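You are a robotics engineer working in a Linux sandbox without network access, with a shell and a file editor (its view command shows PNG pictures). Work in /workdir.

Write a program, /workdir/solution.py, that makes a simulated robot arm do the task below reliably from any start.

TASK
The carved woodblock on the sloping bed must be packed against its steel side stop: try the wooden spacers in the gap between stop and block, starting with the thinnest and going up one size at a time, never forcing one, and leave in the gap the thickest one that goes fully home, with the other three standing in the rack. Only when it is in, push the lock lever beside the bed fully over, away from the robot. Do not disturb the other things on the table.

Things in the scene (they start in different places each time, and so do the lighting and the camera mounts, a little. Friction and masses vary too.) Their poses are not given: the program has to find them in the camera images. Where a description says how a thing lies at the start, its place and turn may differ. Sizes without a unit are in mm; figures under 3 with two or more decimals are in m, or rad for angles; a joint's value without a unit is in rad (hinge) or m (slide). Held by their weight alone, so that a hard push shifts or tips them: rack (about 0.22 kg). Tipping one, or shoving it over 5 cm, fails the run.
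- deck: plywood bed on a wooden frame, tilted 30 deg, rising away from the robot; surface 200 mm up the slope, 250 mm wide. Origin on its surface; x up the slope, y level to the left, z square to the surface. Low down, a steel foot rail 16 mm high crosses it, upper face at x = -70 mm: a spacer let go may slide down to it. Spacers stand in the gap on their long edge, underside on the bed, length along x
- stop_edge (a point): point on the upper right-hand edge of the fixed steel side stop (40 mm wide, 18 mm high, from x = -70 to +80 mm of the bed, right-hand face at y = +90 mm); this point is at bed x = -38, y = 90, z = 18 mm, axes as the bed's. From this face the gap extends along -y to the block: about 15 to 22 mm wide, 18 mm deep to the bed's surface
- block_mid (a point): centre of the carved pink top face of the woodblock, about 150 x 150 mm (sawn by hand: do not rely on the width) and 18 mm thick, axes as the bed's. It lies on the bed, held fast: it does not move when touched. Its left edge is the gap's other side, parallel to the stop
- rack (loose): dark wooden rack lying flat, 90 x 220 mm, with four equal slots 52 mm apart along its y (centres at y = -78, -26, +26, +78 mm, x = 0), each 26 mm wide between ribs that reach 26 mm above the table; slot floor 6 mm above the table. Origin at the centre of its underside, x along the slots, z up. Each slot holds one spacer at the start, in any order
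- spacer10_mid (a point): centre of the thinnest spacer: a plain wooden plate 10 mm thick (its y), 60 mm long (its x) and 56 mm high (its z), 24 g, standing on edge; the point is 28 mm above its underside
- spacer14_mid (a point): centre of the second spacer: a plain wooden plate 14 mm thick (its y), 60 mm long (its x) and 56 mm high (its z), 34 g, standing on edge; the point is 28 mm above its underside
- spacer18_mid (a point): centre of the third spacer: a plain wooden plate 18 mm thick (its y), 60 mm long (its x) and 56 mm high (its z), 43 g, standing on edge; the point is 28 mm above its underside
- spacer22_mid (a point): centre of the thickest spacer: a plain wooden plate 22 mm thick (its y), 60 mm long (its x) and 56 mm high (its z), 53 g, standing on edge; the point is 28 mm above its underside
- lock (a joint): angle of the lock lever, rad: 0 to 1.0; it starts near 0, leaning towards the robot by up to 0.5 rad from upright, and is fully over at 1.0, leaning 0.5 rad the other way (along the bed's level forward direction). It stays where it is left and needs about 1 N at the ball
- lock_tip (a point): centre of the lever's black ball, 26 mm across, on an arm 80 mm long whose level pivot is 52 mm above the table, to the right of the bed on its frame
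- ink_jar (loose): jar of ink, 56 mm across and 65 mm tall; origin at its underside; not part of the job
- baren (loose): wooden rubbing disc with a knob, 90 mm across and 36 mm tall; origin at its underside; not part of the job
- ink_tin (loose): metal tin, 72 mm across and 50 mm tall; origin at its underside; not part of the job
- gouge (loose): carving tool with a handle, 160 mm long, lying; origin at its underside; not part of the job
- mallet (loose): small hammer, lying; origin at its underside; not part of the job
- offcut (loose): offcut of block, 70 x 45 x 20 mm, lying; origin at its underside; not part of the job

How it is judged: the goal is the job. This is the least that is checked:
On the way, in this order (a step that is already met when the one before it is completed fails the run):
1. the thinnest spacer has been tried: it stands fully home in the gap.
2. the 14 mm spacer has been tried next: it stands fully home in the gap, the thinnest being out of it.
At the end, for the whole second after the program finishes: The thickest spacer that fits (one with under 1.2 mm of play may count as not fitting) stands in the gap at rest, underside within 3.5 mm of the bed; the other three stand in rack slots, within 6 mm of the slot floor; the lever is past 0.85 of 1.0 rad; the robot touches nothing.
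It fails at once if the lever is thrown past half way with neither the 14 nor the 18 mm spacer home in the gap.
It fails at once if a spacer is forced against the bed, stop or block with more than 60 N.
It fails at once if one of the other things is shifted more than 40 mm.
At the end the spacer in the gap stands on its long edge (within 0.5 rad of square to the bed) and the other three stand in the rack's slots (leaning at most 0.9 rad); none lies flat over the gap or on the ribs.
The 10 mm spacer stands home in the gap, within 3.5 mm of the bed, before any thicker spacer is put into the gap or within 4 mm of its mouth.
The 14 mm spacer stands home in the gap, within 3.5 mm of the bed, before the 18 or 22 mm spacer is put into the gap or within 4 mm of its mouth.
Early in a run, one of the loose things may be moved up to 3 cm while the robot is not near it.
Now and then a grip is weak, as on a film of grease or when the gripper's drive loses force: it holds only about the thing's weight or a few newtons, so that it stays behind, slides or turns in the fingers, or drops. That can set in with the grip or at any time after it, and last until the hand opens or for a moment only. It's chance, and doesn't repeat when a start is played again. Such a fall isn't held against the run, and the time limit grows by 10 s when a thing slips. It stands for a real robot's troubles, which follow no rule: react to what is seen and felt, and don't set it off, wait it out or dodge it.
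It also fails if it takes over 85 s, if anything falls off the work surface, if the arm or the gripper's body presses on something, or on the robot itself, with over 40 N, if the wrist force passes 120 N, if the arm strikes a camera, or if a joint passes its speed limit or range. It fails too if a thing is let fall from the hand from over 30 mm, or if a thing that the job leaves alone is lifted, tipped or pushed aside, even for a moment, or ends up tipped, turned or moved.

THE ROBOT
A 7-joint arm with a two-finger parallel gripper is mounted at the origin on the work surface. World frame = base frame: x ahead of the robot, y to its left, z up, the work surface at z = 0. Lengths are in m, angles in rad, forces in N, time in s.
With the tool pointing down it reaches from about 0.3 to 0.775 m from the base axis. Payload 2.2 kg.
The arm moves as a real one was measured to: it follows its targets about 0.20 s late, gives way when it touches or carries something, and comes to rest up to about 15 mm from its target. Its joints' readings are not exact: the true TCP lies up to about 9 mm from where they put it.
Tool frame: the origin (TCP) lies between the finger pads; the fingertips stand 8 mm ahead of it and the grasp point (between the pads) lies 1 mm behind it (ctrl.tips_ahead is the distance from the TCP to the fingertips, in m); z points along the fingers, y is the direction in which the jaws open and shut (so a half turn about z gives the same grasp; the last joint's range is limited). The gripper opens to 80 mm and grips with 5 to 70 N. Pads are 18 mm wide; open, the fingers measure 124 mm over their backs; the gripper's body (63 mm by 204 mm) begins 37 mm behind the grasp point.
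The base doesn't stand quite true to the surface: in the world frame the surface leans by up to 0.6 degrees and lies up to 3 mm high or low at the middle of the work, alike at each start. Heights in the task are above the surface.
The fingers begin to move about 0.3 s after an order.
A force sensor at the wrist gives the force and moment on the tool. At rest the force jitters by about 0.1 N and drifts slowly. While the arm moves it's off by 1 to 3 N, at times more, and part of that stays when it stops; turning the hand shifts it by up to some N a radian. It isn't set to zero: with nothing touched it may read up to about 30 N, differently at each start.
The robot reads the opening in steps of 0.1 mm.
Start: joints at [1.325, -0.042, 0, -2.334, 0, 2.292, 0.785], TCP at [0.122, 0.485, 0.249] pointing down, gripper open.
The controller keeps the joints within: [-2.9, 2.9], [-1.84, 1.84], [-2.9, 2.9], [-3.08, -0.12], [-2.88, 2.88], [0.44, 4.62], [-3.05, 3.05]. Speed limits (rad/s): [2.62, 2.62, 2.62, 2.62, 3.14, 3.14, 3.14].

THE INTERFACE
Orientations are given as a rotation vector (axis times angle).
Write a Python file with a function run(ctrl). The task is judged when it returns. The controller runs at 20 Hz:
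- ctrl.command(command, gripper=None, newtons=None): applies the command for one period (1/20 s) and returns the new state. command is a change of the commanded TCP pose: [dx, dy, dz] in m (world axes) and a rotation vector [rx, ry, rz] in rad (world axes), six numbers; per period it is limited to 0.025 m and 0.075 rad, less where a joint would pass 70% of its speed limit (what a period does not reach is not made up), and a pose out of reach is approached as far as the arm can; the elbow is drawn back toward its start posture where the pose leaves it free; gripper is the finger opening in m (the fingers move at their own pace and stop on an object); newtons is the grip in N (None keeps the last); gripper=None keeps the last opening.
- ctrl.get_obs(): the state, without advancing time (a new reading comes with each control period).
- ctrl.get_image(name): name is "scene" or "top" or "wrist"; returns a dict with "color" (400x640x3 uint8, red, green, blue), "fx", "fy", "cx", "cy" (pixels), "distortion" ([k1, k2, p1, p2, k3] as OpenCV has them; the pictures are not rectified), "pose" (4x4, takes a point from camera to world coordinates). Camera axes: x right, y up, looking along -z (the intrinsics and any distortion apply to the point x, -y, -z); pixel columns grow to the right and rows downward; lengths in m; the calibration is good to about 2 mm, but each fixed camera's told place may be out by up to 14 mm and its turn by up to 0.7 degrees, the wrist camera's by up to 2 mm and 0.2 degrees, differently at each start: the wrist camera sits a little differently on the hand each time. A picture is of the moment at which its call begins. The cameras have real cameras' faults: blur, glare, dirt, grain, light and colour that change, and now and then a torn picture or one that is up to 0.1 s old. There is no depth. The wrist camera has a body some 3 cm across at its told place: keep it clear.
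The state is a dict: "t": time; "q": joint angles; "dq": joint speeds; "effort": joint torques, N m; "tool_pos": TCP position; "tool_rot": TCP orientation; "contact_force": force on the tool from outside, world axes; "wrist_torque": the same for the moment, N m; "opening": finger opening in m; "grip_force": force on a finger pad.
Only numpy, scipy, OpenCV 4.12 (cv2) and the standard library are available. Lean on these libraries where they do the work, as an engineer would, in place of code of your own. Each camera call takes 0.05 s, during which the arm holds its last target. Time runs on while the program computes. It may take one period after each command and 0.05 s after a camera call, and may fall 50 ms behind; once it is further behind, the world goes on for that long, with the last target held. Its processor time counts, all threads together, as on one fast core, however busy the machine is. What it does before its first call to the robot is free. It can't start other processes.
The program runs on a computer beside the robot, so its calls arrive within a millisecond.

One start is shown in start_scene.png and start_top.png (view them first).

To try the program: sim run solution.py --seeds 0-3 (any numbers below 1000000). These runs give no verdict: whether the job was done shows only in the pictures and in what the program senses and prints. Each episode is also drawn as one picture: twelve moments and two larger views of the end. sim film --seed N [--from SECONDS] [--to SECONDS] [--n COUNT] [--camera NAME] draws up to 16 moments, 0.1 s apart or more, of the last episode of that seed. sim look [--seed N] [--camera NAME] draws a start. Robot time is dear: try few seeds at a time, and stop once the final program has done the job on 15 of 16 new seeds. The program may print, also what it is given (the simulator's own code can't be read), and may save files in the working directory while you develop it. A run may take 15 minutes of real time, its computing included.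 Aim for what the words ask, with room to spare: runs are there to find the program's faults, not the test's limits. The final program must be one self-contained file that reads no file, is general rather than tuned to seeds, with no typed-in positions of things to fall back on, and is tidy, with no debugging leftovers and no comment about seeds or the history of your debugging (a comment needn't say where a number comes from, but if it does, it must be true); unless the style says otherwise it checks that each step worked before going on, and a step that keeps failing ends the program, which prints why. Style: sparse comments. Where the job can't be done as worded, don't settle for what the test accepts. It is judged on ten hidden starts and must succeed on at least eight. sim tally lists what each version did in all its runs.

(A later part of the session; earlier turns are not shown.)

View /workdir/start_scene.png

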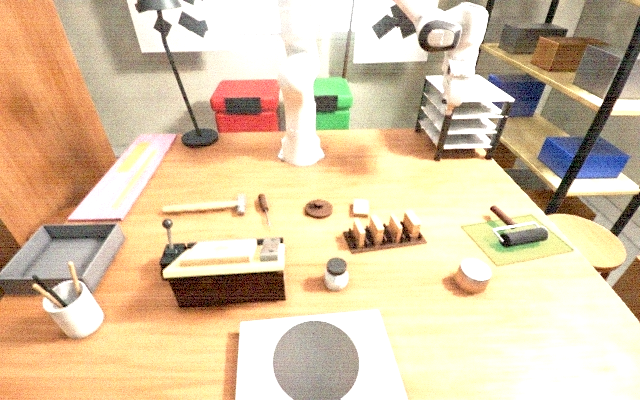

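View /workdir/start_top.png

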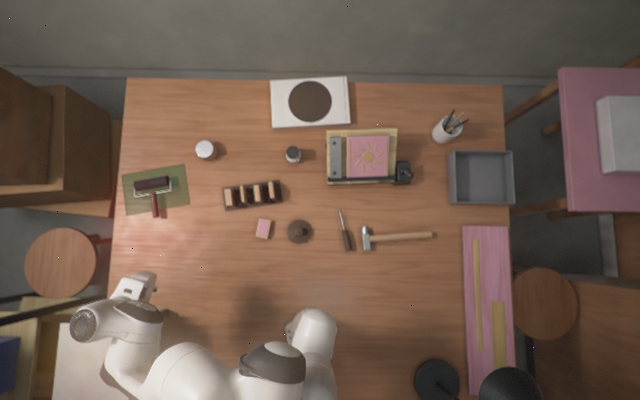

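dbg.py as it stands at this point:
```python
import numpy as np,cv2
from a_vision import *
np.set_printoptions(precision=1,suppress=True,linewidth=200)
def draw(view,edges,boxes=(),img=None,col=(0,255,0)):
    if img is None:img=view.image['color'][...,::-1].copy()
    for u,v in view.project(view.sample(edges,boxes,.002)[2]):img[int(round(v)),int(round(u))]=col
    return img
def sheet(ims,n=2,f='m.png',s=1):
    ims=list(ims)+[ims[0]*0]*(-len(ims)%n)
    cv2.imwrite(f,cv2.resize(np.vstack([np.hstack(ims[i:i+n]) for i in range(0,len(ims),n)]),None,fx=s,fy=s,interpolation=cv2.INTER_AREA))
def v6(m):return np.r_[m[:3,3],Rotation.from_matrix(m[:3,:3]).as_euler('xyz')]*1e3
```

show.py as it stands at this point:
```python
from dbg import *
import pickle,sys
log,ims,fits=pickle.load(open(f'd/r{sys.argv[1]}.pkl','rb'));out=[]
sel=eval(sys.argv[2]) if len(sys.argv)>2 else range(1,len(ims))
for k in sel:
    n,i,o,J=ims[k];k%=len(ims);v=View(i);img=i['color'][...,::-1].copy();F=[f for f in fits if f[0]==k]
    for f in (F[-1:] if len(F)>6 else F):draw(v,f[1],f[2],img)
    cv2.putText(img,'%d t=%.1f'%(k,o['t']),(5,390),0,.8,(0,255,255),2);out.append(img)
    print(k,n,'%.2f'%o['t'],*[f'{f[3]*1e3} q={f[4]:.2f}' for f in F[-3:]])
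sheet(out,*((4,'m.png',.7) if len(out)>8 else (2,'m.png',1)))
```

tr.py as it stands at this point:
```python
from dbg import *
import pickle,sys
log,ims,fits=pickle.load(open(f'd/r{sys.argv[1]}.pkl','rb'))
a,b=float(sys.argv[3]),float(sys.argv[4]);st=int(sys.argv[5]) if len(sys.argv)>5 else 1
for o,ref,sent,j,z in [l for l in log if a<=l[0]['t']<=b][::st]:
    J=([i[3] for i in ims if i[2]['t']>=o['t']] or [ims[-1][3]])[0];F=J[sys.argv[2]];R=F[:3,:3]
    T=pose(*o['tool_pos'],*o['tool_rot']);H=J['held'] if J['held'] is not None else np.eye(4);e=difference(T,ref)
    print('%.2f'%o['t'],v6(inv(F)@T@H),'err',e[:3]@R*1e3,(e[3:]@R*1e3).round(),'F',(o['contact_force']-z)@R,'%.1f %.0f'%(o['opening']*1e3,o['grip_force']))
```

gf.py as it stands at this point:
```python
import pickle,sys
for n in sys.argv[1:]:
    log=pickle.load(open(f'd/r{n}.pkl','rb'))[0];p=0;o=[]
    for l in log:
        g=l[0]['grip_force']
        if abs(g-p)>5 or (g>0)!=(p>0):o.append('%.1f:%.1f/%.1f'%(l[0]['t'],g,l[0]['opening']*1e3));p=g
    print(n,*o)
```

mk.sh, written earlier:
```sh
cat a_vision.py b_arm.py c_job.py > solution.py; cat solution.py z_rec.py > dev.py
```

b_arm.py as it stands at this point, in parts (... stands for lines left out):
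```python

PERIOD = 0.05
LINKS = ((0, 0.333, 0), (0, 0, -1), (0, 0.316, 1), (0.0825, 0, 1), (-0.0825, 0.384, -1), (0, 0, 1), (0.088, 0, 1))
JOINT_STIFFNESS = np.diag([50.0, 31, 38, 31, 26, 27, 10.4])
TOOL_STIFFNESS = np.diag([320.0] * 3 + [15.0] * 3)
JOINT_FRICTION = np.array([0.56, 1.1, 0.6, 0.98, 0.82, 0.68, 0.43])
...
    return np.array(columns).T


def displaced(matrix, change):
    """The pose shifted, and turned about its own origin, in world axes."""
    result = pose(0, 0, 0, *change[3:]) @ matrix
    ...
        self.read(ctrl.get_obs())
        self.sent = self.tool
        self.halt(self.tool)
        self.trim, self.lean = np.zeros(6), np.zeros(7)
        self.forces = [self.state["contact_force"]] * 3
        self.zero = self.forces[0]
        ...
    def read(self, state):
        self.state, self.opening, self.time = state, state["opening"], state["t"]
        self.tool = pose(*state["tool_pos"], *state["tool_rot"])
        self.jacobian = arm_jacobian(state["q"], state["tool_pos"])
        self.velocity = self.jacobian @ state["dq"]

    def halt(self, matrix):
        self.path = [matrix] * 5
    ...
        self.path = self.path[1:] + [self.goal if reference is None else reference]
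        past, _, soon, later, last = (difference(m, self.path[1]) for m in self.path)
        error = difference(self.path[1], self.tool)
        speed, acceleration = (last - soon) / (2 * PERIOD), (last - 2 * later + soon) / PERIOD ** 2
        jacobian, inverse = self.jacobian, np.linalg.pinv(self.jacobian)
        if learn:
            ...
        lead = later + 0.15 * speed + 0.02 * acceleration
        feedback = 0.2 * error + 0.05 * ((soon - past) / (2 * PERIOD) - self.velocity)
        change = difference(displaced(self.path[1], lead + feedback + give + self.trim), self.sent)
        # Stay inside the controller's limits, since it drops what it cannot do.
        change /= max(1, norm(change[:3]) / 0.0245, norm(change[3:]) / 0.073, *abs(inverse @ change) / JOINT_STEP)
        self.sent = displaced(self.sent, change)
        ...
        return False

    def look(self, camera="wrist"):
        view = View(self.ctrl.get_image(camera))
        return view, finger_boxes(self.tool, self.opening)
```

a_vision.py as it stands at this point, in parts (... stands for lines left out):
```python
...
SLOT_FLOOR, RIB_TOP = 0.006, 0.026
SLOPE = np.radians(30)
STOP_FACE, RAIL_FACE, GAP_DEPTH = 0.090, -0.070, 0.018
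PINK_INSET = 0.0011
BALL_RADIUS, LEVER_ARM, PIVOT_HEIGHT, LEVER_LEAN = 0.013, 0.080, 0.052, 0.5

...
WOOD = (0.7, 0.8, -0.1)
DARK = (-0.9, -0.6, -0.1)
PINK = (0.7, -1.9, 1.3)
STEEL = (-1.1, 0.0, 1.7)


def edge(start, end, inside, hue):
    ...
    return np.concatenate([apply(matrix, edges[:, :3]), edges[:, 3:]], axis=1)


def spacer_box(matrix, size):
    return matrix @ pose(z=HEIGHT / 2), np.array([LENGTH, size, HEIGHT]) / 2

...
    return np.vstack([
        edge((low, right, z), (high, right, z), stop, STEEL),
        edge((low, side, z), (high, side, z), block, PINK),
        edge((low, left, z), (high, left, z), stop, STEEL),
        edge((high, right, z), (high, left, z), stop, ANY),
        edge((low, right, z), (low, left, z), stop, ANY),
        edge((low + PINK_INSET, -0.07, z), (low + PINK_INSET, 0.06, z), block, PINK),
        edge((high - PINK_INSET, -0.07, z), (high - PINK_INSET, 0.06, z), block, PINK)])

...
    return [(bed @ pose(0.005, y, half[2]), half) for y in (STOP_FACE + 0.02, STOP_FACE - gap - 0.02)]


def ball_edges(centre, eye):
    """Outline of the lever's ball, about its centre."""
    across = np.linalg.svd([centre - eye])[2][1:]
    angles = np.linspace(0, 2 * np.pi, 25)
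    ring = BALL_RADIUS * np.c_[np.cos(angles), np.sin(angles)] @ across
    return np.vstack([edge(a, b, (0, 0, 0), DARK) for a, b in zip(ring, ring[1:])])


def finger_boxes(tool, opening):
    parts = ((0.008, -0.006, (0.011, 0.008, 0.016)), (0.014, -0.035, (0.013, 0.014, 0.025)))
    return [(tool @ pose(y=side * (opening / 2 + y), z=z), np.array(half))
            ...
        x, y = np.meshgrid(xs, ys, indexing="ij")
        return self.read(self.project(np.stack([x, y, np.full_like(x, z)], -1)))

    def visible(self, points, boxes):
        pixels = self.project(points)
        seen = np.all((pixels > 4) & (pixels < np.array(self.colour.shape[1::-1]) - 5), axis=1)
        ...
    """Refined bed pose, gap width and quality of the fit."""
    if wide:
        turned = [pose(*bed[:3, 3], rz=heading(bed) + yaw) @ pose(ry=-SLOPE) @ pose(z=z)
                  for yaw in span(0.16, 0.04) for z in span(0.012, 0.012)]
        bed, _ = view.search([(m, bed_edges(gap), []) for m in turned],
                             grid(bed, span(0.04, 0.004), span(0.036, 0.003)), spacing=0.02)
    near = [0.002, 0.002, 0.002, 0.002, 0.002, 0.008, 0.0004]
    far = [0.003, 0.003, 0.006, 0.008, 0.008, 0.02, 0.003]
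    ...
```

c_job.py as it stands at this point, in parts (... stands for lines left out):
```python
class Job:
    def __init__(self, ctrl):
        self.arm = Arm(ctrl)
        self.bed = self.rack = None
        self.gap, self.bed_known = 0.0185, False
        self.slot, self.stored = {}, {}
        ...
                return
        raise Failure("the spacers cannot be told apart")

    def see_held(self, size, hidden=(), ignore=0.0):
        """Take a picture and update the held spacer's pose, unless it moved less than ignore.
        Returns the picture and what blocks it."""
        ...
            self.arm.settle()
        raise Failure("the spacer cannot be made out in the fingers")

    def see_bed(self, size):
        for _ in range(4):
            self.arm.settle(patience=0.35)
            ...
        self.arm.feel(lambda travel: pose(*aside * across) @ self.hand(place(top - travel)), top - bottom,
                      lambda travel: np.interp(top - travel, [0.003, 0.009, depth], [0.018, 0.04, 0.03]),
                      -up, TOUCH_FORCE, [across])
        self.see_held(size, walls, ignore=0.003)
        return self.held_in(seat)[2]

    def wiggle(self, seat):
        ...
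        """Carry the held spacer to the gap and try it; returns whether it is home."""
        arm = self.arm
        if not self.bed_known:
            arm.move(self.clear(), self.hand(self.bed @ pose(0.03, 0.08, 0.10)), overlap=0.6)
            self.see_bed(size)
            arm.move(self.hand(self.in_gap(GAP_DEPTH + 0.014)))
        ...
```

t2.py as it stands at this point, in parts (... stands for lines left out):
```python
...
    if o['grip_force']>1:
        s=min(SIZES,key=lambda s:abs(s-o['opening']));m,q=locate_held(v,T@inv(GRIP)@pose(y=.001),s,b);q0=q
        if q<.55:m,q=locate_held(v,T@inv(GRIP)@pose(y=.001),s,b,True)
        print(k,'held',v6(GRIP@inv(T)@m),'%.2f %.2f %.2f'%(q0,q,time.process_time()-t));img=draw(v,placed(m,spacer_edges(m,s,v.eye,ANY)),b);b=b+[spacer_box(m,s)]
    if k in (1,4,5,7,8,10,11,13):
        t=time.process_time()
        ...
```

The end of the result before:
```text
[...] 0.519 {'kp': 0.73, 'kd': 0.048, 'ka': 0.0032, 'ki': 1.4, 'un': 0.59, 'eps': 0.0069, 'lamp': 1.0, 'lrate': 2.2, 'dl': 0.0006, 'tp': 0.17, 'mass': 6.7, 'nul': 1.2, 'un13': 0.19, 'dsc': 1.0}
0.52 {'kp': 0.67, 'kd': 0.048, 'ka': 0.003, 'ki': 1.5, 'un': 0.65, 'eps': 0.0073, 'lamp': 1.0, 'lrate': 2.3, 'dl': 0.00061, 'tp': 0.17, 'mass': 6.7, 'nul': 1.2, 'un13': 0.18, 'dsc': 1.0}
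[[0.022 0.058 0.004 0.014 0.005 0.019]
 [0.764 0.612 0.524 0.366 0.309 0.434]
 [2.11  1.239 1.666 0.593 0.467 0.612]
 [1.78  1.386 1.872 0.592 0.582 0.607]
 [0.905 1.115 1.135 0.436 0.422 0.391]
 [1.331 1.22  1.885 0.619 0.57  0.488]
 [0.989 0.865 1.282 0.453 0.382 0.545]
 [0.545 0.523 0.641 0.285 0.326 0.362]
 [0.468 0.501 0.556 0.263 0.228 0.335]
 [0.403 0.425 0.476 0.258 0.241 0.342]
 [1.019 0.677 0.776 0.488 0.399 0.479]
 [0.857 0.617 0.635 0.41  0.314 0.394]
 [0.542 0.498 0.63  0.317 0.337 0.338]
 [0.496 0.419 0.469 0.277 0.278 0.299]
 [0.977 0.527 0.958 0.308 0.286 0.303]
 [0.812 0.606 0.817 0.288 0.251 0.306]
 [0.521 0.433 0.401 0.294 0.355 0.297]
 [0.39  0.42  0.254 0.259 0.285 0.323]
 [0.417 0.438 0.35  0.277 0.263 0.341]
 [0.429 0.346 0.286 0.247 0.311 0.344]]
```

```bash
cd /workdir; python3 - <<'E'
s=open('b_arm.py').read()
a=s.index("JOINT_STIFFNESS =");b=s.index("def displaced")
s=s[:a]+'''FLANGE = 0.107
JOINT_STIFFNESS, FLANGE_STIFFNESS = np.diag([40, 30, 50, 25, 35, 25, 10]), np.diag([400] * 3 + [15] * 3)
JOINT_DAMPING, FLANGE_DAMPING = np.diag([4, 6, 5, 5, 3, 2, 1]), np.diag([37] * 3 + [2] * 3)
JOINT_FRICTION = np.array([0.75, 1.14, 0.7, 0.97, 1.1, 0.65, 0.41])
WRIST_MASS = 6.8
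UNSTICK = np.array([0.1, 0.5, 0.1, 0.5, 0.5, 0.5, 0.5])
JOINT_STEP = 0.6 * PERIOD * np.array([2.62] * 4 + [3.14] * 3)
TRIM_ERROR = np.repeat([0.005, 0.015], 3)


def arm_jacobians(joints, tool_position):
    """Jacobians of the tool, the flange and the wrist."""
    frames = [np.eye(4)]
    for (a, d, twist), angle in zip(LINKS, joints):
        frames.append(frames[-1] @ pose(x=a, rx=twist * np.pi / 2) @ pose(z=d, rz=angle))
    frames = np.array(frames[1:])
    axes, origins = frames[:, :3, 2], frames[:, :3, 3]
    return [np.hstack([np.cross(axes, point - origins), axes]).T
            for point in (tool_position, origins[-1] + FLANGE * axes[-1], origins[-1])]


'''+s[b:]
s=s.replace("self.jacobian = arm_jacobian(","self.jacobians = arm_jacobians(").replace('        self.velocity = self.jacobian @ state["dq"]\n','')
s=s.replace("self.trim, self.lean = np.zeros(6), np.zeros(7)","self.trim, self.drift, self.lean = np.zeros(6), np.zeros(6), np.zeros(7)")
a=s.index("        speed, acceleration =");b=s.index("        # Stay inside")
s=s[:a]+'''        speed, acceleration = (last - later) / PERIOD, (last - 2 * later + soon) / PERIOD ** 2
        jacobian, flange, wrist = self.jacobians
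        inverse, velocity = np.linalg.pinv(jacobian), jacobian @ self.state["dq"]
        drift = (soon - past) / (2 * PERIOD) - velocity
        feedback = 0.55 * error + 0.055 * drift + 0.003 * (drift - self.drift) / PERIOD
        self.drift = drift
        if learn:
            self.trim += 1.3 * PERIOD * np.clip(error, -TRIM_ERROR, TRIM_ERROR) / (1 + (norm(speed[:3]) / 0.06) ** 2)
        # Lean on each joint the way it is about to slide, which includes the elbow's own motion.
        coming, elbow = inverse @ (error + 0.14 * drift), self.state["dq"] - inverse @ velocity
        self.lean = np.clip(self.lean + (inverse @ speed + 2.3 * coming + 1.2 * elbow) * PERIOD / 0.0008, -1, 1)
        torque = (JOINT_FRICTION * np.clip(self.lean + UNSTICK * np.tanh(coming / 0.005), -1, 1)
                  + (JOINT_DAMPING + flange.T @ FLANGE_DAMPING @ flange) @ inverse @ speed
                  + WRIST_MASS * wrist[:3].T @ wrist[:3] @ inverse @ acceleration)
        give = jacobian @ np.linalg.solve(JOINT_STIFFNESS + flange.T @ FLANGE_STIFFNESS @ flange, torque)
        change = difference(displaced(self.path[1], (later + last) / 2 + feedback + give + self.trim), self.sent)
'''+s[b:]
s=s.replace('''        view = View(self.ctrl.get_image(camera))
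''','''        self.read(self.ctrl.get_obs())
        view = View(self.ctrl.get_image(camera))
''')
open('b_arm.py','w').write(s)

s=open('a_vision.py').read()
s=s.replace("PINK_INSET = 0.0011","PINK_INSET = 0.0014")
s=s.replace("STEEL = (-1.1, 0.0, 1.7)","STEEL = (-1.1, 0.0, 1.7)\nOFF_WOOD = (-0.3, -1.3, 1.5)")
s=s.replace("edge((low, left, z), (high, left, z), stop, STEEL),","""edge((low, left, z), (high, left, z), stop, OFF_WOOD),
        edge((low + 0.02, 0.14, 0), (high, 0.14, 0), (0, 0.11, 0), ANY),
        edge((low - 0.014, 0.14, 0.016), (low, 0.14, 0.016), stop, DARK),
        *(placed(pose(x, 0.115, z + 0.001), ring_edges(0.0062, np.eye(3)[:2], 8)) for x in (-0.05, 0.06)),""")
s=s.replace("(low + PINK_INSET, -0.07, z), (low + PINK_INSET, 0.06, z)","(low, -0.07, z), (low, 0.06, z)")
a=s.index("def ball_edges");b=s.index("def finger_boxes")
s=s[:a]+'''def ball_edges(centre, eye):
    """Outline of the lever's ball, about its centre."""
    return ring_edges(BALL_RADIUS, np.linalg.svd([centre - eye])[2][1:], 24)


'''+s[b:]
s=s.replace("def spacer_box",'''def ring_edges(radius, axes, sides):
    angles = np.linspace(0, 2 * np.pi, sides + 1)
    ring = radius * np.c_[np.cos(angles), np.sin(angles)] @ axes
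    return np.vstack([edge(a, b, (0, 0, 0), DARK) for a, b in zip(ring, ring[1:])])


def spacer_box''')
s=s.replace("span(0.16, 0.04) for z in span(0.012, 0.012)","span(0.2, 0.04) for z in span(0.012, 0.012)").replace("span(0.036, 0.003)), spacing=0.02)","span(0.042, 0.003)), spacing=0.02)")
s=s.replace('''    def visible(self''','''    def grain(self, spacer, size):
        """The wood grain up a spacer's end face and over its top edge, as a unit vector."""
        points = np.array([[(LENGTH / 2, y, z) for y in np.linspace(-0.35, 0.35, 9) * size]
                           for z in np.linspace(0.016, HEIGHT + 0.002, 120)])
        profile = np.log(self.read(self.project(apply(spacer, points))).mean(axis=(1, 2)) + 5)
        slopes = gaussian_filter1d(profile, 2, order=1)
        slopes = np.tanh(slopes / (2 * np.median(abs(slopes)) + 1e-9))
        return slopes / (norm(slopes) + 1e-9)

    def visible(self''')
open('a_vision.py','w').write(s)

s=open('c_job.py').read()
a=s.index("    def see_held");b=s.index("    def see_bed")
s=s[:a]+'''    def see_held(self, size, hidden=()):
        """Take a picture and update the held spacer's pose; returns the picture and what blocks it."""
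        for _ in range(3):
            view, boxes = self.arm.look()
            x, y, z, _, pitch, _ = difference(GRIP @ self.held, np.eye(4))
            expected = self.arm.tool @ inv(GRIP) @ pose(x, y, z, ry=pitch)
            found, quality = locate_held(view, expected, size, [*boxes, *hidden])
            if quality < 0.45:
                slipped, slipped_quality = locate_held(view, expected, size, [*boxes, *hidden], slipped=True)
                if slipped_quality > quality + 0.05:
                    found, quality = slipped, slipped_quality
            if quality > 0.28:
                self.held, self.grain = inv(self.arm.tool) @ found, view.grain(found, size)
                self.jaw_offsets.append((GRIP @ self.held)[1, 3])
                self.grip = pose(y=-np.median(self.jaw_offsets)) @ GRIP
                return view, boxes + [spacer_box(found, size + 0.003)]
            self.arm.settle()
        raise Failure("the spacer cannot be made out in the fingers")

    def has_slid(self, size):
        view, _ = self.arm.look()
        return view.grain(self.arm.tool @ self.held, size) @ self.grain < 0.5

'''+s[b:]
s=s.replace("        self.see_held(size, walls, ignore=0.003)\n","        if self.has_slid(size) and self.has_slid(size):\n            self.say(\"the spacer has moved in the fingers\")\n            self.see_held(size, walls)\n")
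s=s.replace("self.bed = self.rack = None","self.bed = self.rack = self.grain = None")
s=s.replace("pose(0.03, 0.08, 0.10)","pose(0.03, 0.07, 0.10)")
open('c_job.py','w').write(s)
E
sh mk.sh; cat > t5.py <<'E'
from dbg import *
import pickle,glob,time
for f in sorted(glob.glob('d/r*.pkl')):
    log,ims,fits=pickle.load(open(f,'rb'));bed=rough_bed(View(ims[0][1]));gap=.0185
    for k in (2,3):
        n,i,o,J=ims[k];T=pose(*o['tool_pos'],*o['tool_rot']);t=time.process_time();H=ims[k+1][3]['held']
        bed,gap,q=locate_bed(View(i),bed,gap,finger_boxes(T,.01)+[spacer_box(T@H,.013)],k==2);print(f,v6(bed),'%.2f %.2f %.2f'%(gap*1e3,q,time.process_time()-t))
    g=[View(i).grain(pose(*o['tool_pos'],*o['tool_rot'])@H@pose(z=z),.01) for (n,i,o,J),z in zip([ims[3],ims[2],ims[4],ims[3],ims[3],ims[3]],[0,0,0,.001,.003,.005])];print([round(float(g[0]@x),2) for x in g])
E
python3 t5.py; sim run dev.py --seeds 3-5
```

```text
d/r07537.pkl [ 504.5 -257.5   90.5   -5.7 -528.9  182.5] 18.54 0.50 0.10
d/r07537.pkl [ 502.8 -256.8   89.    -7.9 -529.1  183.3] 18.69 0.46 0.01
[1.0, 1.0, 0.0, 0.63, -0.0, -0.03]
d/r11956.pkl [ 601.3 -252.    92.7  -13.  -529.4   37.7] 17.23 0.58 0.09
d/r11956.pkl [ 600.8 -250.    92.6  -13.  -530.    37.4] 17.53 0.56 0.01
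[1.0, 1.0, 0.29, 0.06, -0.05, -0.26]
d/r34511.pkl [ 553.  -213.5   89.    -2.2 -535.6 -167.3] 19.78 0.62 0.09
d/r34511.pkl [ 552.1 -212.4   88.7   -3.6 -536.3 -165.8] 20.00 0.61 0.01
[1.0, 0.99, 0.89, 0.14, -0.12, 0.34]
d/r90913.pkl [ 540.6 -270.8   90.8   -7.5 -534.8 -162.4] 21.00 0.52 0.10
d/r90913.pkl [ 539.8 -268.9   90.7   -8.7 -535.  -161.6] 21.15 0.51 0.01
[1.0, 0.97, -0.2, 0.34, -0.42, 0.06]
seed 3: ran (57.2 s, 0.35 s of it while the program computed)
  peaks (forces smoothed over 0.04 s; joint_speed as a share of its limit): {'wrist_N': 11.21, 'joint_speed': 0.39}
  printed:
     10.0 s      10 gap at [-0.7 -0.2 -0.4] F [-2.9  0.5  8. ] held [ -3.   -0.2  -1.2 -21.4] g 40
     10.0 s  the 10 mm spacer is home in the gap of 17.4 mm
     15.6 s      10 rack at [ 0.1 -0.1  0.8] F [-1.9 -1.3  9.3] held [ -6.    0.1  -0.1 -31.8] g 40
     22.0 s      14 gap at [ 0.5  0.  11.2] F [-0.  -0.2  0. ] held [-3.1 -0.  -2.3  5.9] g 40
     22.9 s      14 gap at [ 0.3 -0.3 -2. ] F [-1.4  0.6  7.4] held [-3.1 -0.  -2.3  5.9] g 40
     22.9 s  the 14 mm spacer is home in the gap of 17.6 mm
     28.2 s      14 rack at [1.  0.6 2.6] F [-1.1 -1.1  6.4] held [-7.1 -0.   0.3 -7.1] g 40
     35.2 s      18 gap at [-0.7  0.1 17.7] F [-1.7  0.9  7.8] held [ -2.4  -0.    3.  -30.5] g 40
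     35.2 s  the 18 mm spacer does not go into the gap of 17.7 mm
     40.0 s      18 rack at [0.4 0.4 1.7] F [-1.5 -0.9  5.9] held [ -2.9  -0.2   2.4 -21.2] g 40
     47.5 s      14 gap at [ 0.2  0.1 11.2] F [0.4 0.  0.5] held [-1.1  0.5  2.1  0.8] g 40
     48.1 s      14 gap at [0.1 0.  1.5] F [-3.9  0.4 26. ] held [-1.1  0.5  2.1  0.8] g 40
     48.1 s  the 14 mm spacer is home in the gap of 17.7 mm
     55.9 s  done: the 14 mm spacer is in and the lever is over
    rec 11956
seed 4: ran (71.03 s, 0.18 s of it while the program computed)
  peaks (forces smoothed over 0.04 s; joint_speed as a share of its limit): {'wrist_N': 12.96, 'joint_speed': 0.43}
  printed:
      9.6 s      10 gap at [ 0.4  0.7 -0.4] F [-1.5  1.5 10. ] held [ -2.7  -0.2  -0.4 -25.1] g 40
      9.6 s  the 10 mm spacer is home in the gap of 19.8 mm
     10.8 s  the grip has gone weak: gripping afresh
     16.6 s      10 rack at [0.3 0.4 1.1] F [-1.   0.1  6.1] held [ -6.9   0.    0.2 -38.1] g 40
     23.0 s      14 gap at [0.1 0.4 0.8] F [-0.4  0.6  3.6] held [-1.3  0.2  1.4 -7.9] g 40
     23.0 s  the 14 mm spacer is home in the gap of 20.0 mm
     28.5 s      14 rack at [0.5 0.5 1.1] F [-0.8 -1.1  5.5] held [ -4.9   0.1   1.1 -24.3] g 40
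     35.3 s      18 gap at [ 0.1 -0.2 11.2] F [0.3 0.1 0. ] held [ -2.    0.3   2.1 -17.7] g 40
     35.9 s      18 gap at [0.1 0.8 0.9] F [-2.5  0.5 11.1] held [ -2.    0.3   2.1 -17.7] g 40
     35.9 s  the 18 mm spacer is home in the gap of 20.1 mm
     41.9 s  the spacer has moved in the fingers
     41.9 s      18 rack at [ 0.3 -0.1 -0.5] F [ 0.7 -0.5  2.1] held [ -6.   -0.2   3.  -59.5] g 21
     48.2 s      22 gap at [-0.4  0.2 19.3] F [-1.3 -1.4 16.3] held [-1.9  0.5  2.1 -6.1] g 40
     48.2 s  the 22 mm spacer does not go into the gap of 20.1 mm
     52.8 s      22 rack at [ 0.7  0.3 14. ] F [0.3 0.4 0.3] held [ -1.3   0.5   2.2 -13.6] g 40
     53.7 s      22 rack at [0.3 0.9 1.4] F [-1.  -0.5  5.1] held [ -1.3   0.5   2.2 -13.6] g 40
     61.2 s      18 gap at [ 0.2  0.  11.2] F [-0.3 -0.3 -0.5] held [-1.8  0.2  0.9 -8.8] g 40
     61.8 s      18 gap at [0.1 1.1 0.8] F [-2.1  1.   7.4] held [-1.8  0.2  0.9 -8.8] g 40
     61.8 s  the 18 mm spacer is home in the gap of 20.1 mm
     69.7 s  done: the 18 mm spacer is in and the lever is over
    rec 34511
seed 5: ran (67.86 s, 0.31 s of it while the program computed)
  peaks (forces smoothed over 0.04 s; joint_speed as a share of its limit): {'wrist_N': 8.85, 'joint_speed': 0.51}
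  printed:
      4.6 s  the grip has gone weak: gripping afresh
     11.0 s      10 gap at [0.2 0.6 0.4] F [-2.2  1.2  6.8] held [ -3.9  -0.7  -0.7 -60.9] g 40
     11.0 s  the 10 mm spacer is home in the gap of 21.4 mm
     16.6 s      10 rack at [0.2 0.2 1.1] F [-0.4 -1.   4.8] held [ -7.9  -0.4  -0.7 -84.4] g 40
     23.1 s      14 gap at [ 0.  -0.3  1.7] F [-3.  -0.4  9.1] held [  1.9   0.    1.3 -31.8] g 40
     23.1 s  the 14 mm spacer is home in the gap of 21.5 mm
     28.1 s      14 rack at [ 0.3 -0.   3.4] F [-2.7 -1.2  9. ] held [ -1.5  -0.3   0.2 -69.2] g 40
     34.2 s      18 gap at [ 0.4  0.4 11.2] F [0.2 0.1 0.6] held [ -1.1  -0.3   2.1 -42.2] g 40
     34.8 s      18 gap at [0.  0.6 0.8] F [-1.9 -0.3  8.6] held [ -1.1  -0.3   2.1 -42.2] g 40
     34.8 s  the 18 mm spacer is home in the gap of 21.5 mm
     39.9 s      18 rack at [0.6 0.1 2.3] F [-1.3  0.4  4. ] held [ -5.1  -0.1   2.2 -52.8] g 40
     46.1 s      22 gap at [-0.1  0.4 19.8] F [-1.5  1.9  8.9] held [ -1.   -0.2   3.9 -34.5] g 40
     46.1 s  the 22 mm spacer does not go into the gap of 21.5 mm
     50.1 s      22 rack at [ 0.7 -0.1 14. ] F [0.6 0.1 0.7] held [ -0.5  -0.2   4.  -47.6] g 40
     50.9 s      22 rack at [0.6 0.2 1.8] F [-0.5 -0.8  5. ] held [ -0.5  -0.2   4.  -47.6] g 40
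     58.0 s      18 gap at [ 0.2 -0.  11.3] F [ 0.2 -0.1  0.2] held [ -1.4  -0.1   0.6 -23.1] g 40
     58.7 s      18 gap at [0.2 0.8 1.1] F [-1.3  1.6  7.6] held [ -1.4  -0.1   0.6 -23.1] g 40
     58.7 s  the 18 mm spacer is home in the gap of 21.5 mm
     66.5 s  done: the 18 mm spacer is in and the lever is over
    rec 49344
seed 3 drawn, picture: /workdir/pics/film_17_3.png
seed 4 drawn, picture: /workdir/pics/film_17_4.png
seed 5 drawn, picture: /workdir/pics/film_17_5.png
3 run
```

View /workdir/pics/film_17_5.png

```bash
cd /workdir; for r in 11956 34511 49344; do python3 show.py $r "[-3,-1]"; cp m.png m_$r.png; done; python3 -c "
import cv2,numpy as np
cv2.imwrite('m.png',np.vstack([cv2.imread(f'm_{i}.png') for i in (11956,34511,49344)]))"; python3 tr.py 11956 bed 47.3 48.4; python3 tr.py 34511 bed 47.2 48.5;  python3 tr.py 34511 rack 28.5 31.8 2; python3 gf.py 34511 49344
```

View /workdir/m.png

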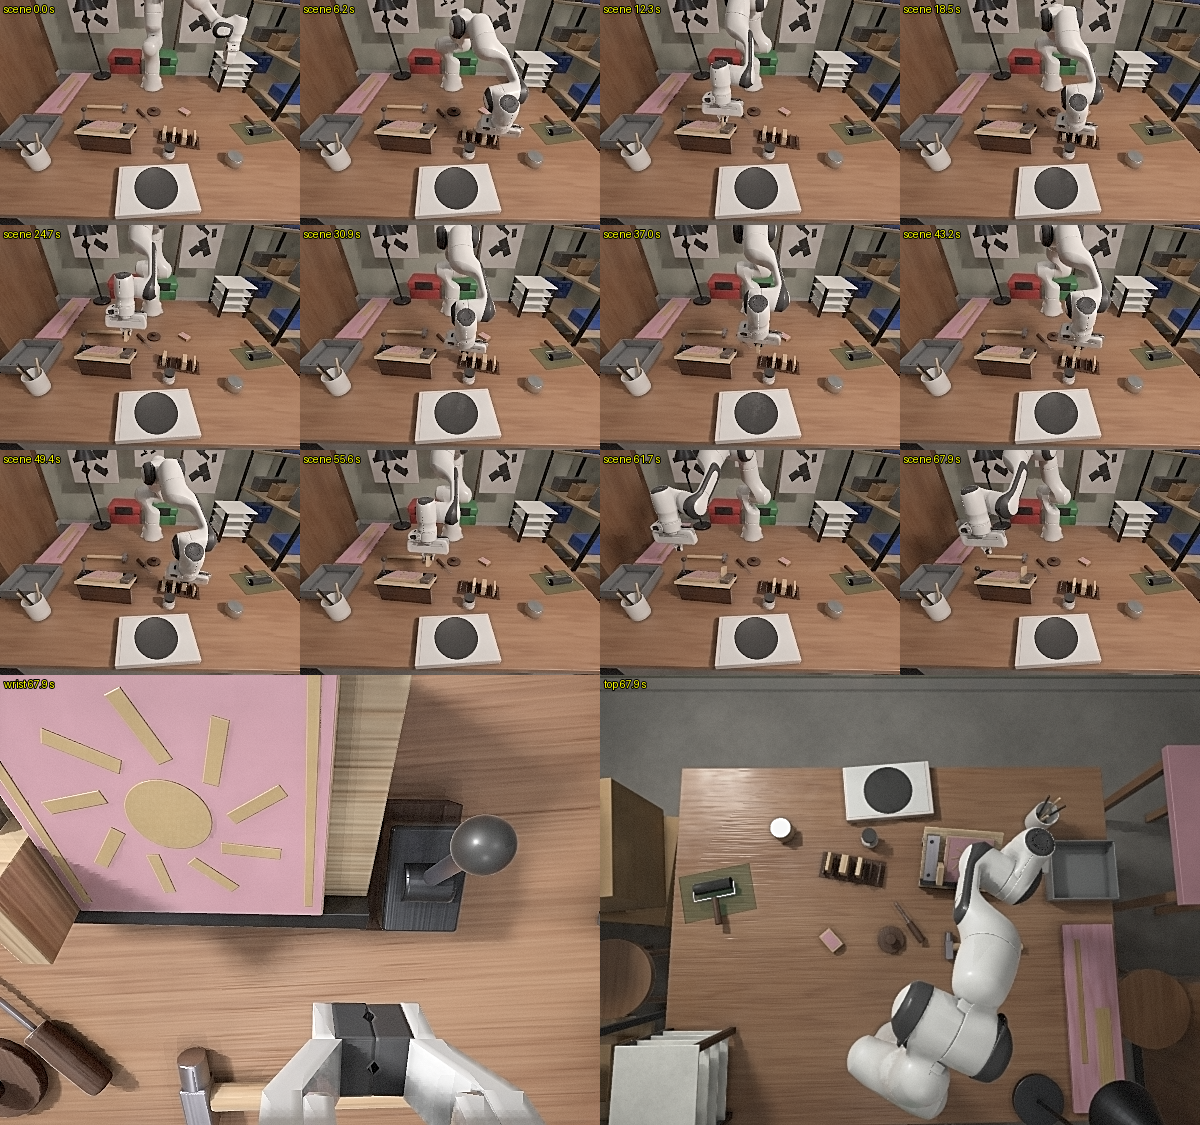

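```text
21 wrist 49.55 [ -0.3  -1.   -0.7 -22.8  24.1  -6.2] q=0.62
23 wrist 55.85 [-0.   1.5  3.3] q=0.57
28 wrist 63.28 [  2.6  -0.5   2.7 -40.5 -19.   13.7] q=0.57
30 wrist 69.68 [-0.3  0.8 -1.1] q=0.64
25 wrist 60.11 [ -1.2  -0.7  -2.2 -17.8   8.7 -13.4] q=0.60
27 wrist 66.51 [-0.2  0.1 -2.2] q=0.60
47.30 [-37.   81.5  12.9   1.   27.8  -0.5] err [-0.   0.3  0.2] [ 1.  0. -1.] F [-0.7 -0.2  0.2] 13.8 40
47.35 [-36.6  81.9  11.6   2.1  23.8  -1.4] err [ 0.3  0.7 -0.4] [ 2. -2. -1.] F [-0.   0.8 -0.5] 13.8 40
47.40 [-36.6  81.7  11.1   2.4  22.5  -2.2] err [ 0.2  0.5 -0.9] [ 2. -3. -2.] F [-0.4  0.7 -0. ] 13.8 40
47.45 [-36.8  81.3  11.2   1.8  22.9  -1.4] err [ 0.1  0.1 -0.8] [ 2. -3. -1.] F [0.4 0.  0.5] 13.8 40
47.55 [-36.7  81.4  11.2   1.4  23.3  -0.4] err [ 0.2  0.2 -0.8] [ 1. -2. -0.] F [-0.1  0.1 -0.2] 13.8 40
47.60 [-36.7  81.6  11.2   1.7  23.2  -0.2] err [ 0.2  0.4 -0.8] [ 2. -3. -0.] F [-0.2  0.   0.1] 13.8 40
47.65 [-36.6  81.7  11.1   1.7  23.2  -0.4] err [ 0.3  0.3 -0.5] [ 2. -2. -0.] F [-0.3 -0.2  0.2] 13.8 40
47.70 [-36.8  81.8  11.    2.1  23.2  -0.8] err [0.2 0.4 0.2] [ 2.  0. -1.] F [0.  0.  0.5] 13.8 40
47.75 [-36.6  82.   10.3   2.8  21.   -1.5] err [0.4 0.6 0.7] [ 3.  0. -2.] F [ 0.3 -0.2  0.6] 13.8 40
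47.80 [-36.4  82.3   8.8   3.2  16.6  -2.3] err [0.6 0.9 0.8] [ 3. -1. -2.] F [ 0.1 -0.5 -0. ] 13.8 40
47.85 [-36.3  82.2   7.    2.7  11.8  -2.9] err [0.6 0.8 0.8] [ 3. -1. -3.] F [0.3 0.3 0.2] 13.8 40
47.90 [-36.9  81.5   5.2   0.8   9.6  -3.1] err [0.1 0.2 0.5] [ 1. -0. -3.] F [-0.3 -0.  -0. ] 13.8 40
47.95 [-37.3  81.1   3.7  -0.5   8.4  -2.8] err [-0.3 -0.2  0.2] [-0.  1. -3.] F [ 0.2  0.4 -0.4] 13.8 40
48.00 [-37.5  81.    2.4  -1.    7.7  -2.6] err [-0.5 -0.3 -0.1] [-1.  2. -3.] F [-0.7 -0.4 -0.7] 13.8 40
48.05 [-37.1  81.4   1.4  -0.5   4.5  -2.1] err [-0.1  0.1 -0.2] [-1.  1. -2.] F [-3.9  0.4 26. ] 13.8 40
48.20 [-36.8  81.1   1.5   4.3   0.7  -3.8] err [ 0.2 -0.5  0.1] [ 5. -4. -2.] F [-0.9  0.5  3.8] 13.8 40
48.25 [-36.8  81.    1.5   4.9   0.3  -4.3] err [ 0.2 -0.6  0.1] [ 5. -4. -2.] F [-0.5  0.3  3. ] 13.8 40
48.30 [-36.9  80.6   1.6   3.9   0.6  -4.5] err [ 0.1 -0.9  0.2] [ 4. -4. -2.] F [0.3 0.1 1.1] 13.8 40
48.35 [-36.9  80.6   1.6   2.7   1.   -4.4] err [ 0.1 -0.9  0.2] [ 3. -4. -2.] F [-0.1  0.1  0.6] 13.8 40
48.40 [-36.9  80.7   1.6   1.6   1.6  -3.3] err [ 0.1 -0.7  0.1] [ 2. -3. -1.] F [-0.1  0.   1.1] 13.8 40
47.23 [-39.9  81.4  32.9   3.3  27.3   1.7] err [-0.8  0.9 -0.3] [ 2.  1. -0.] F [-1.3 -0.4 -0.1] 21.7 40
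47.28 [-38.9  81.3  32.8   2.9  30.4   0.7] err [-1.2  1.1  0.4] [ 3.  2. -0.] F [-0.6 -0.2 -0.1] 21.7 40
47.33 [-37.5  80.9  32.4   2.1  31.   -0.3] err [-0.4  0.9  0.4] [ 2.  1. -0.] F [-0.2 -0.2 -0.2] 21.7 40
47.38 [-37.   80.6  32.1   1.4  30.6  -0.4] err [0.1 0.6 0.1] [ 1.  1. -0.] F [ 0.2 -0.2 -0.1] 21.7 40
47.43 [-37.3  80.3  31.7   1.1  31.4   0. ] err [-0.3  0.3 -0.3] [ 1.  1. -0.] F [-0.2  0.1 -0.2] 21.7 40
47.48 [-37.6  80.2  31.5   0.9  32.    0.1] err [-0.5  0.2 -0.5] [1. 2. 0.] F [-0.8 -0.5 -0.6] 21.7 40
47.53 [-37.6  80.2  31.5   0.8  32.   -0.2] err [-0.5  0.2 -0.5] [ 1.  2. -0.] F [-0.4 -0.5 -0. ] 21.7 40
47.58 [-37.5  80.2  31.5   0.6  31.6  -0.5] err [-0.5  0.2 -0.5] [ 1.  2. -0.] F [-0.6 -0.2 -0.1] 21.7 40
47.63 [-37.4  80.2  31.5   0.5  31.1  -0.2] err [-0.3  0.2 -0.5] [ 1.  1. -0.] F [ 0.3 -0.2  0.1] 21.7 40
47.68 [-37.4  80.2  31.4   0.5  31.   -0.1] err [-0.3  0.2 -0.6] [ 1.  1. -0.] F [ 0.3  0.1 -0. ] 21.7 40
47.73 [-37.4  80.2  31.4   0.5  31.2  -0.2] err [-0.4  0.2 -0.2] [ 0.  1. -0.] F [0.3 0.1 0. ] 21.7 40
47.78 [-37.6  80.2  31.2   0.4  31.4  -0.3] err [-0.5  0.2  0.4] [ 0.  1. -0.] F [0.4 0.1 0.2] 21.7 40
47.83 [-37.5  80.2  30.4   0.2  31.2  -0.3] err [-0.5  0.2  0.8] [ 0.  1. -0.] F [ 0.5  0.8 -0.3] 21.7 40
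47.88 [-37.4  80.2  29.    0.4  30.5  -0.2] err [-0.3  0.3  0.9] [ 0.  1. -0.] F [0.7 0.7 0.2] 21.7 40
47.93 [-37.2  80.5  27.3   1.   29.9  -0.3] err [-0.2  0.5  0.7] [ 1. -0. -0.] F [0.3 1.  0.4] 21.7 40
47.98 [-37.2  80.6  25.5   1.5  29.9  -0.5] err [-0.2  0.6  0.4] [ 2. -0. -1.] F [ 0.7  0.3 -0.4] 21.7 40
48.03 [-37.4  80.3  23.8   1.1  30.8  -0.6] err [-0.3  0.3  0.2] [ 1.  1. -1.] F [0.3 0.7 0.5] 21.7 40
48.08 [-37.5  79.8  22.1   0.2  31.4  -0.3] err [-0.4 -0.1  0. ] [ 0.  1. -0.] F [ 0.5  0.6 -0.1] 21.7 40
48.13 [-37.4  79.7  20.6  -0.5  30.9   0.1] err [-0.4 -0.3 -0. ] [-0.  1.  0.] F [-0.4 -0.2  0. ] 21.7 40
48.18 [-37.4  80.2  19.3   0.7  30.5   0. ] err [-0.4  0.2  0.2] [1. 0. 0.] F [-1.3 -1.4 16.3] 21.7 40
48.28 [-37.2  80.2  19.4   3.4  29.7  -3.7] err [ 0.2 -0.1  0. ] [ 3. -1. -4.] F [-1.7  0.8 12.8] 21.7 40
48.33 [-37.1  80.2  19.4   4.2  29.5  -4.8] err [ 0.2 -0.1  0.1] [ 3. -1. -5.] F [-1.5  1.8 10.9] 21.7 40
48.38 [-36.5  80.1  19.9   4.   28.3  -3.6] err [ 0.8 -0.2  0.3] [ 3. -2. -4.] F [-0.  -0.  -0.3] 21.7 40
48.43 [-35.8  80.   20.9   3.5  26.7  -1.6] err [ 1.5 -0.3 -0.4] [ 3. -4. -2.] F [ 1.   0.7 -1.5] 21.7 40
48.48 [-35.3  79.8  23.5   2.5  25.9  -0.1] err [ 1.9 -0.4 -1.9] [ 2. -5. -0.] F [ 1.5  0.8 -2.7] 21.7 40
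28.58 [  5.6 -77.6   6.   -0.7  22.    0.5] err [ 0.   0.1 -0. ] [-0. -0. -0.] F [-1.2 -1.2  5.9] 13.8 40
28.68 [  6.  -77.3   6.1   0.   21.3   0.2] err [0.4 0.3 0.2] [ 1. -1. -0.] F [ 0.2 -0.9  0.9] 13.8 40
28.78 [  6.1 -77.4   6.1  -0.3  20.9   0.7] err [0.5 0.2 0.2] [ 0. -1.  0.] F [ 0.3 -0.2  0.9] 13.8 40
28.88 [  6.1 -77.3   6.1  -0.4  20.9   0.7] err [0.5 0.3 0.1] [ 0. -1.  0.] F [ 0.3 -0.4  0.3] 15.9 0
28.98 [  6.1 -77.4   6.1  -0.5  20.8   0.8] err [0.5 0.3 0.1] [-0. -1.  0.] F [-0.  -0.4  0.4] 24.4 0
29.08 [  6.1 -77.5   6.   -0.8  20.8   0.8] err [0.5 0.1 0.1] [-0. -2.  0.] F [ 0.3 -0.1  0.6] 27.5 0
29.18 [  6.5 -77.4   7.3  -0.5  20.1   1. ] err [ 0.8  0.2 -0.8] [-0. -2.  0.] F [ 0.1  0.  -0.8] 27.9 0
29.28 [  7.9 -76.6  17.4   2.   19.5  -1.3] err [ 2.1  1.  -1.9] [ 3. -3. -2.] F [-0.2 -2.2 -1.4] 27.9 0
29.38 [  8.1 -76.6  35.2   2.2  23.7  -1.5] err [ 2.2  1.  -0.6] [ 3.  1. -2.] F [0.5 0.3 1.7] 32.7 0
29.48 [  6.2 -76.7  47.   -1.6  22.6   1. ] err [ 0.2 -0.5  0.9] [-1.  1.  0.] F [ 0.6 -1.6  2. ] 33.9 0
29.58 [  4.2 -67.3  48.7  -2.7  19.    3.7] err [-1.6 -0.6  1. ] [-2. -1.  3.] F [-0.9 -2.8 -0.5] 34.0 0
29.68 [  3.6 -46.4  49.6  -2.1  13.8   7.3] err [-1.6  0.5  1.8] [-2. -2.  7.] F [ 1.7 -1.1  0.5] 34.0 0
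29.78 [  3.6 -19.4  50.8   0.4   4.5   4.1] err [-0.8  1.3  2.9] [ 1. -5.  4.] F [ 2.5 -1.1  1.9] 34.0 0
29.88 [ 2.7  3.8 50.1  1.8  1.3  3.6] err [-0.9 -0.2  2.1] [ 2. -3.  3.] F [0.6 0.6 2. ] 34.0 0
29.98 [ 3.2 18.2 48.1  0.4 -0.2 -2.3] err [ 0.3 -2.1  0.2] [ 0. -1. -2.] F [0.9 0.4 1.3] 34.0 0
30.08 [ 3.  22.8 43.1 -1.5  2.9 -4.1] err [ 0.4 -3.5 -0.9] [-1.  4. -4.] F [0.1 0.6 2. ] 34.0 0
30.18 [ 1.3 22.6 30.2 -4.2  8.2 -6. ] err [-1.  -4.2 -0.3] [-4.  9. -6.] F [ 0.3 -1.1  1. ] 34.0 0
30.28 [ 2.8 25.2 14.7 -0.  -0.9 -4.4] err [ 0.1 -1.7  0.2] [-0. -0. -4.] F [-0.3  0.4 -0.9] 34.0 0
30.38 [ 2.8 27.6  7.1  0.3 -0.2 -0.5] err [0.1 0.6 0.5] [ 0.  1. -0.] F [-0.4 -0.9  2.5] 34.0 2
30.48 [ 4.1 28.6  7.5  2.7 -3.9 -1. ] err [1.3 1.5 1.4] [ 3. -3. -1.] F [0.8 0.8 0.4] 34.0 0
30.58 [ 2.9 27.8  6.4  1.3 -2.  -0.9] err [0.2 0.8 0.3] [ 1. -1. -1.] F [0.1 0.2 0.4] 34.0 0
30.68 [ 2.1 27.1  5.6 -0.  -0.4 -0.5] err [-0.6  0.1 -0.4] [-0.  0. -0.] F [0.1 0.2 0.2] 34.0 0
30.78 [ 2.2 27.   5.7  0.1 -0.6 -0.1] err [-0.5  0.  -0.4] [ 0.  0. -0.] F [0.1 0.  0.7] 34.0 0
30.88 [ 2.4 26.8  5.7  0.  -0.7 -0.3] err [-0.3 -0.1 -0.4] [ 0.  0. -0.] F [ 0.3 -0.   0.2] 27.8 0
30.98 [ 2.4 26.8  5.9 -0.3 -0.1 -0.1] err [-0.2 -0.1 -0.1] [-0.  1. -0.] F [-0.2 -0.   0.2] 18.2 0
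31.08 [ 2.5 26.8  6.  -0.3 -0.  -0.1] err [-0.2 -0.1 -0. ] [-0.  1. -0.] F [-0.1 -0.1 -0.6] 17.8 40
31.18 [ 2.6 26.7  6.  -0.5 -0.1 -0.3] err [-0.1 -0.2 -0.1] [-0.  1. -0.] F [ 0.1 -0.3 -0.2] 17.8 40
31.28 [ 3.  26.8  6.7 -0.  -1.1 -0.4] err [ 0.3 -0.2 -0.9] [-0. -0. -0.] F [ 0.2 -0.6 -1.3] 17.8 40
31.38 [ 4.4 27.9 15.   2.7 -3.4 -0.2] err [ 1.6  0.8 -2.2] [ 3. -3. -0.] F [-0.6 -0.5 -2.2] 17.8 40
31.48 [ 5.4 29.2 35.1  4.1 -1.6 -0.8] err [ 2.6  2.1 -1.6] [ 4. -1. -1.] F [-0.2  0.7 -1.9] 17.8 40
31.58 [ 6.4 27.2 60.   1.8 -5.6  0.2] err [ 3.3  1.9 -0.5] [ 2. -3.  0.] F [ 0.2 -0.4 -0.4] 17.8 40
31.68 [  6.3  17.6  79.2  -1.3 -12.   -2.9] err [ 2.2  0.4 -1. ] [-1. -0. -2.] F [-1.2  1.5  3.1] 17.8 40
31.78 [  7.4  -2.   88.1  -2.7 -23.6  -4.9] err [ 1.2 -1.3 -2.5] [-2.  8. -3.] F [-1.   2.   0.8] 17.8 40
34511 4.1:0.2/10.3 4.2:40.0/9.7 10.0:0.0/11.9 10.6:40.0/9.7 10.8:7.1/10.0 10.8:1.5/10.0 11.5:0.0/12.1 12.0:40.1/9.7 17.0:0.0/12.0 18.9:0.0/14.3 18.9:40.0/13.8 23.4:0.0/15.9 24.0:40.0/13.8 28.9:0.0/15.9 30.4:2.1/34.0 30.8:0.0/34.0 31.0:0.1/18.2 31.0:40.0/17.8 36.3:0.0/20.0 36.9:40.0/17.8 37.2:26.1/17.8 37.3:20.9/17.8 42.3:0.0/20.1 42.5:0.8/30.8 42.6:0.0/32.0 44.2:0.3/22.3 44.3:39.8/21.7 54.1:0.0/24.0 56.9:0.0/18.2 57.0:40.0/17.8 62.2:0.0/20.0 66.7:1.9/0.4 68.5:0.0/0.4
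49344 4.4:0.1/10.3 4.4:40.0/9.7 4.6:12.4/10.0 5.3:0.0/12.1 5.8:40.0/9.7 11.4:0.0/12.0 12.0:40.0/9.7 17.0:0.0/12.0 18.5:0.0/30.0 18.6:0.0/30.0 18.7:0.0/30.0 18.9:0.0/27.8 19.1:0.3/14.3 19.1:39.9/13.8 23.5:0.0/15.9 24.1:40.0/13.8 28.5:0.0/15.9 30.3:0.0/23.2 30.4:40.0/17.8 35.2:0.0/20.0 35.8:39.9/17.8 40.3:0.0/20.0 42.4:0.0/22.3 42.4:40.0/21.7 51.3:0.0/23.9 54.3:0.0/18.2 54.4:40.0/17.8 59.1:0.0/20.0 63.5:1.7/0.4 65.3:0.0/0.4
```

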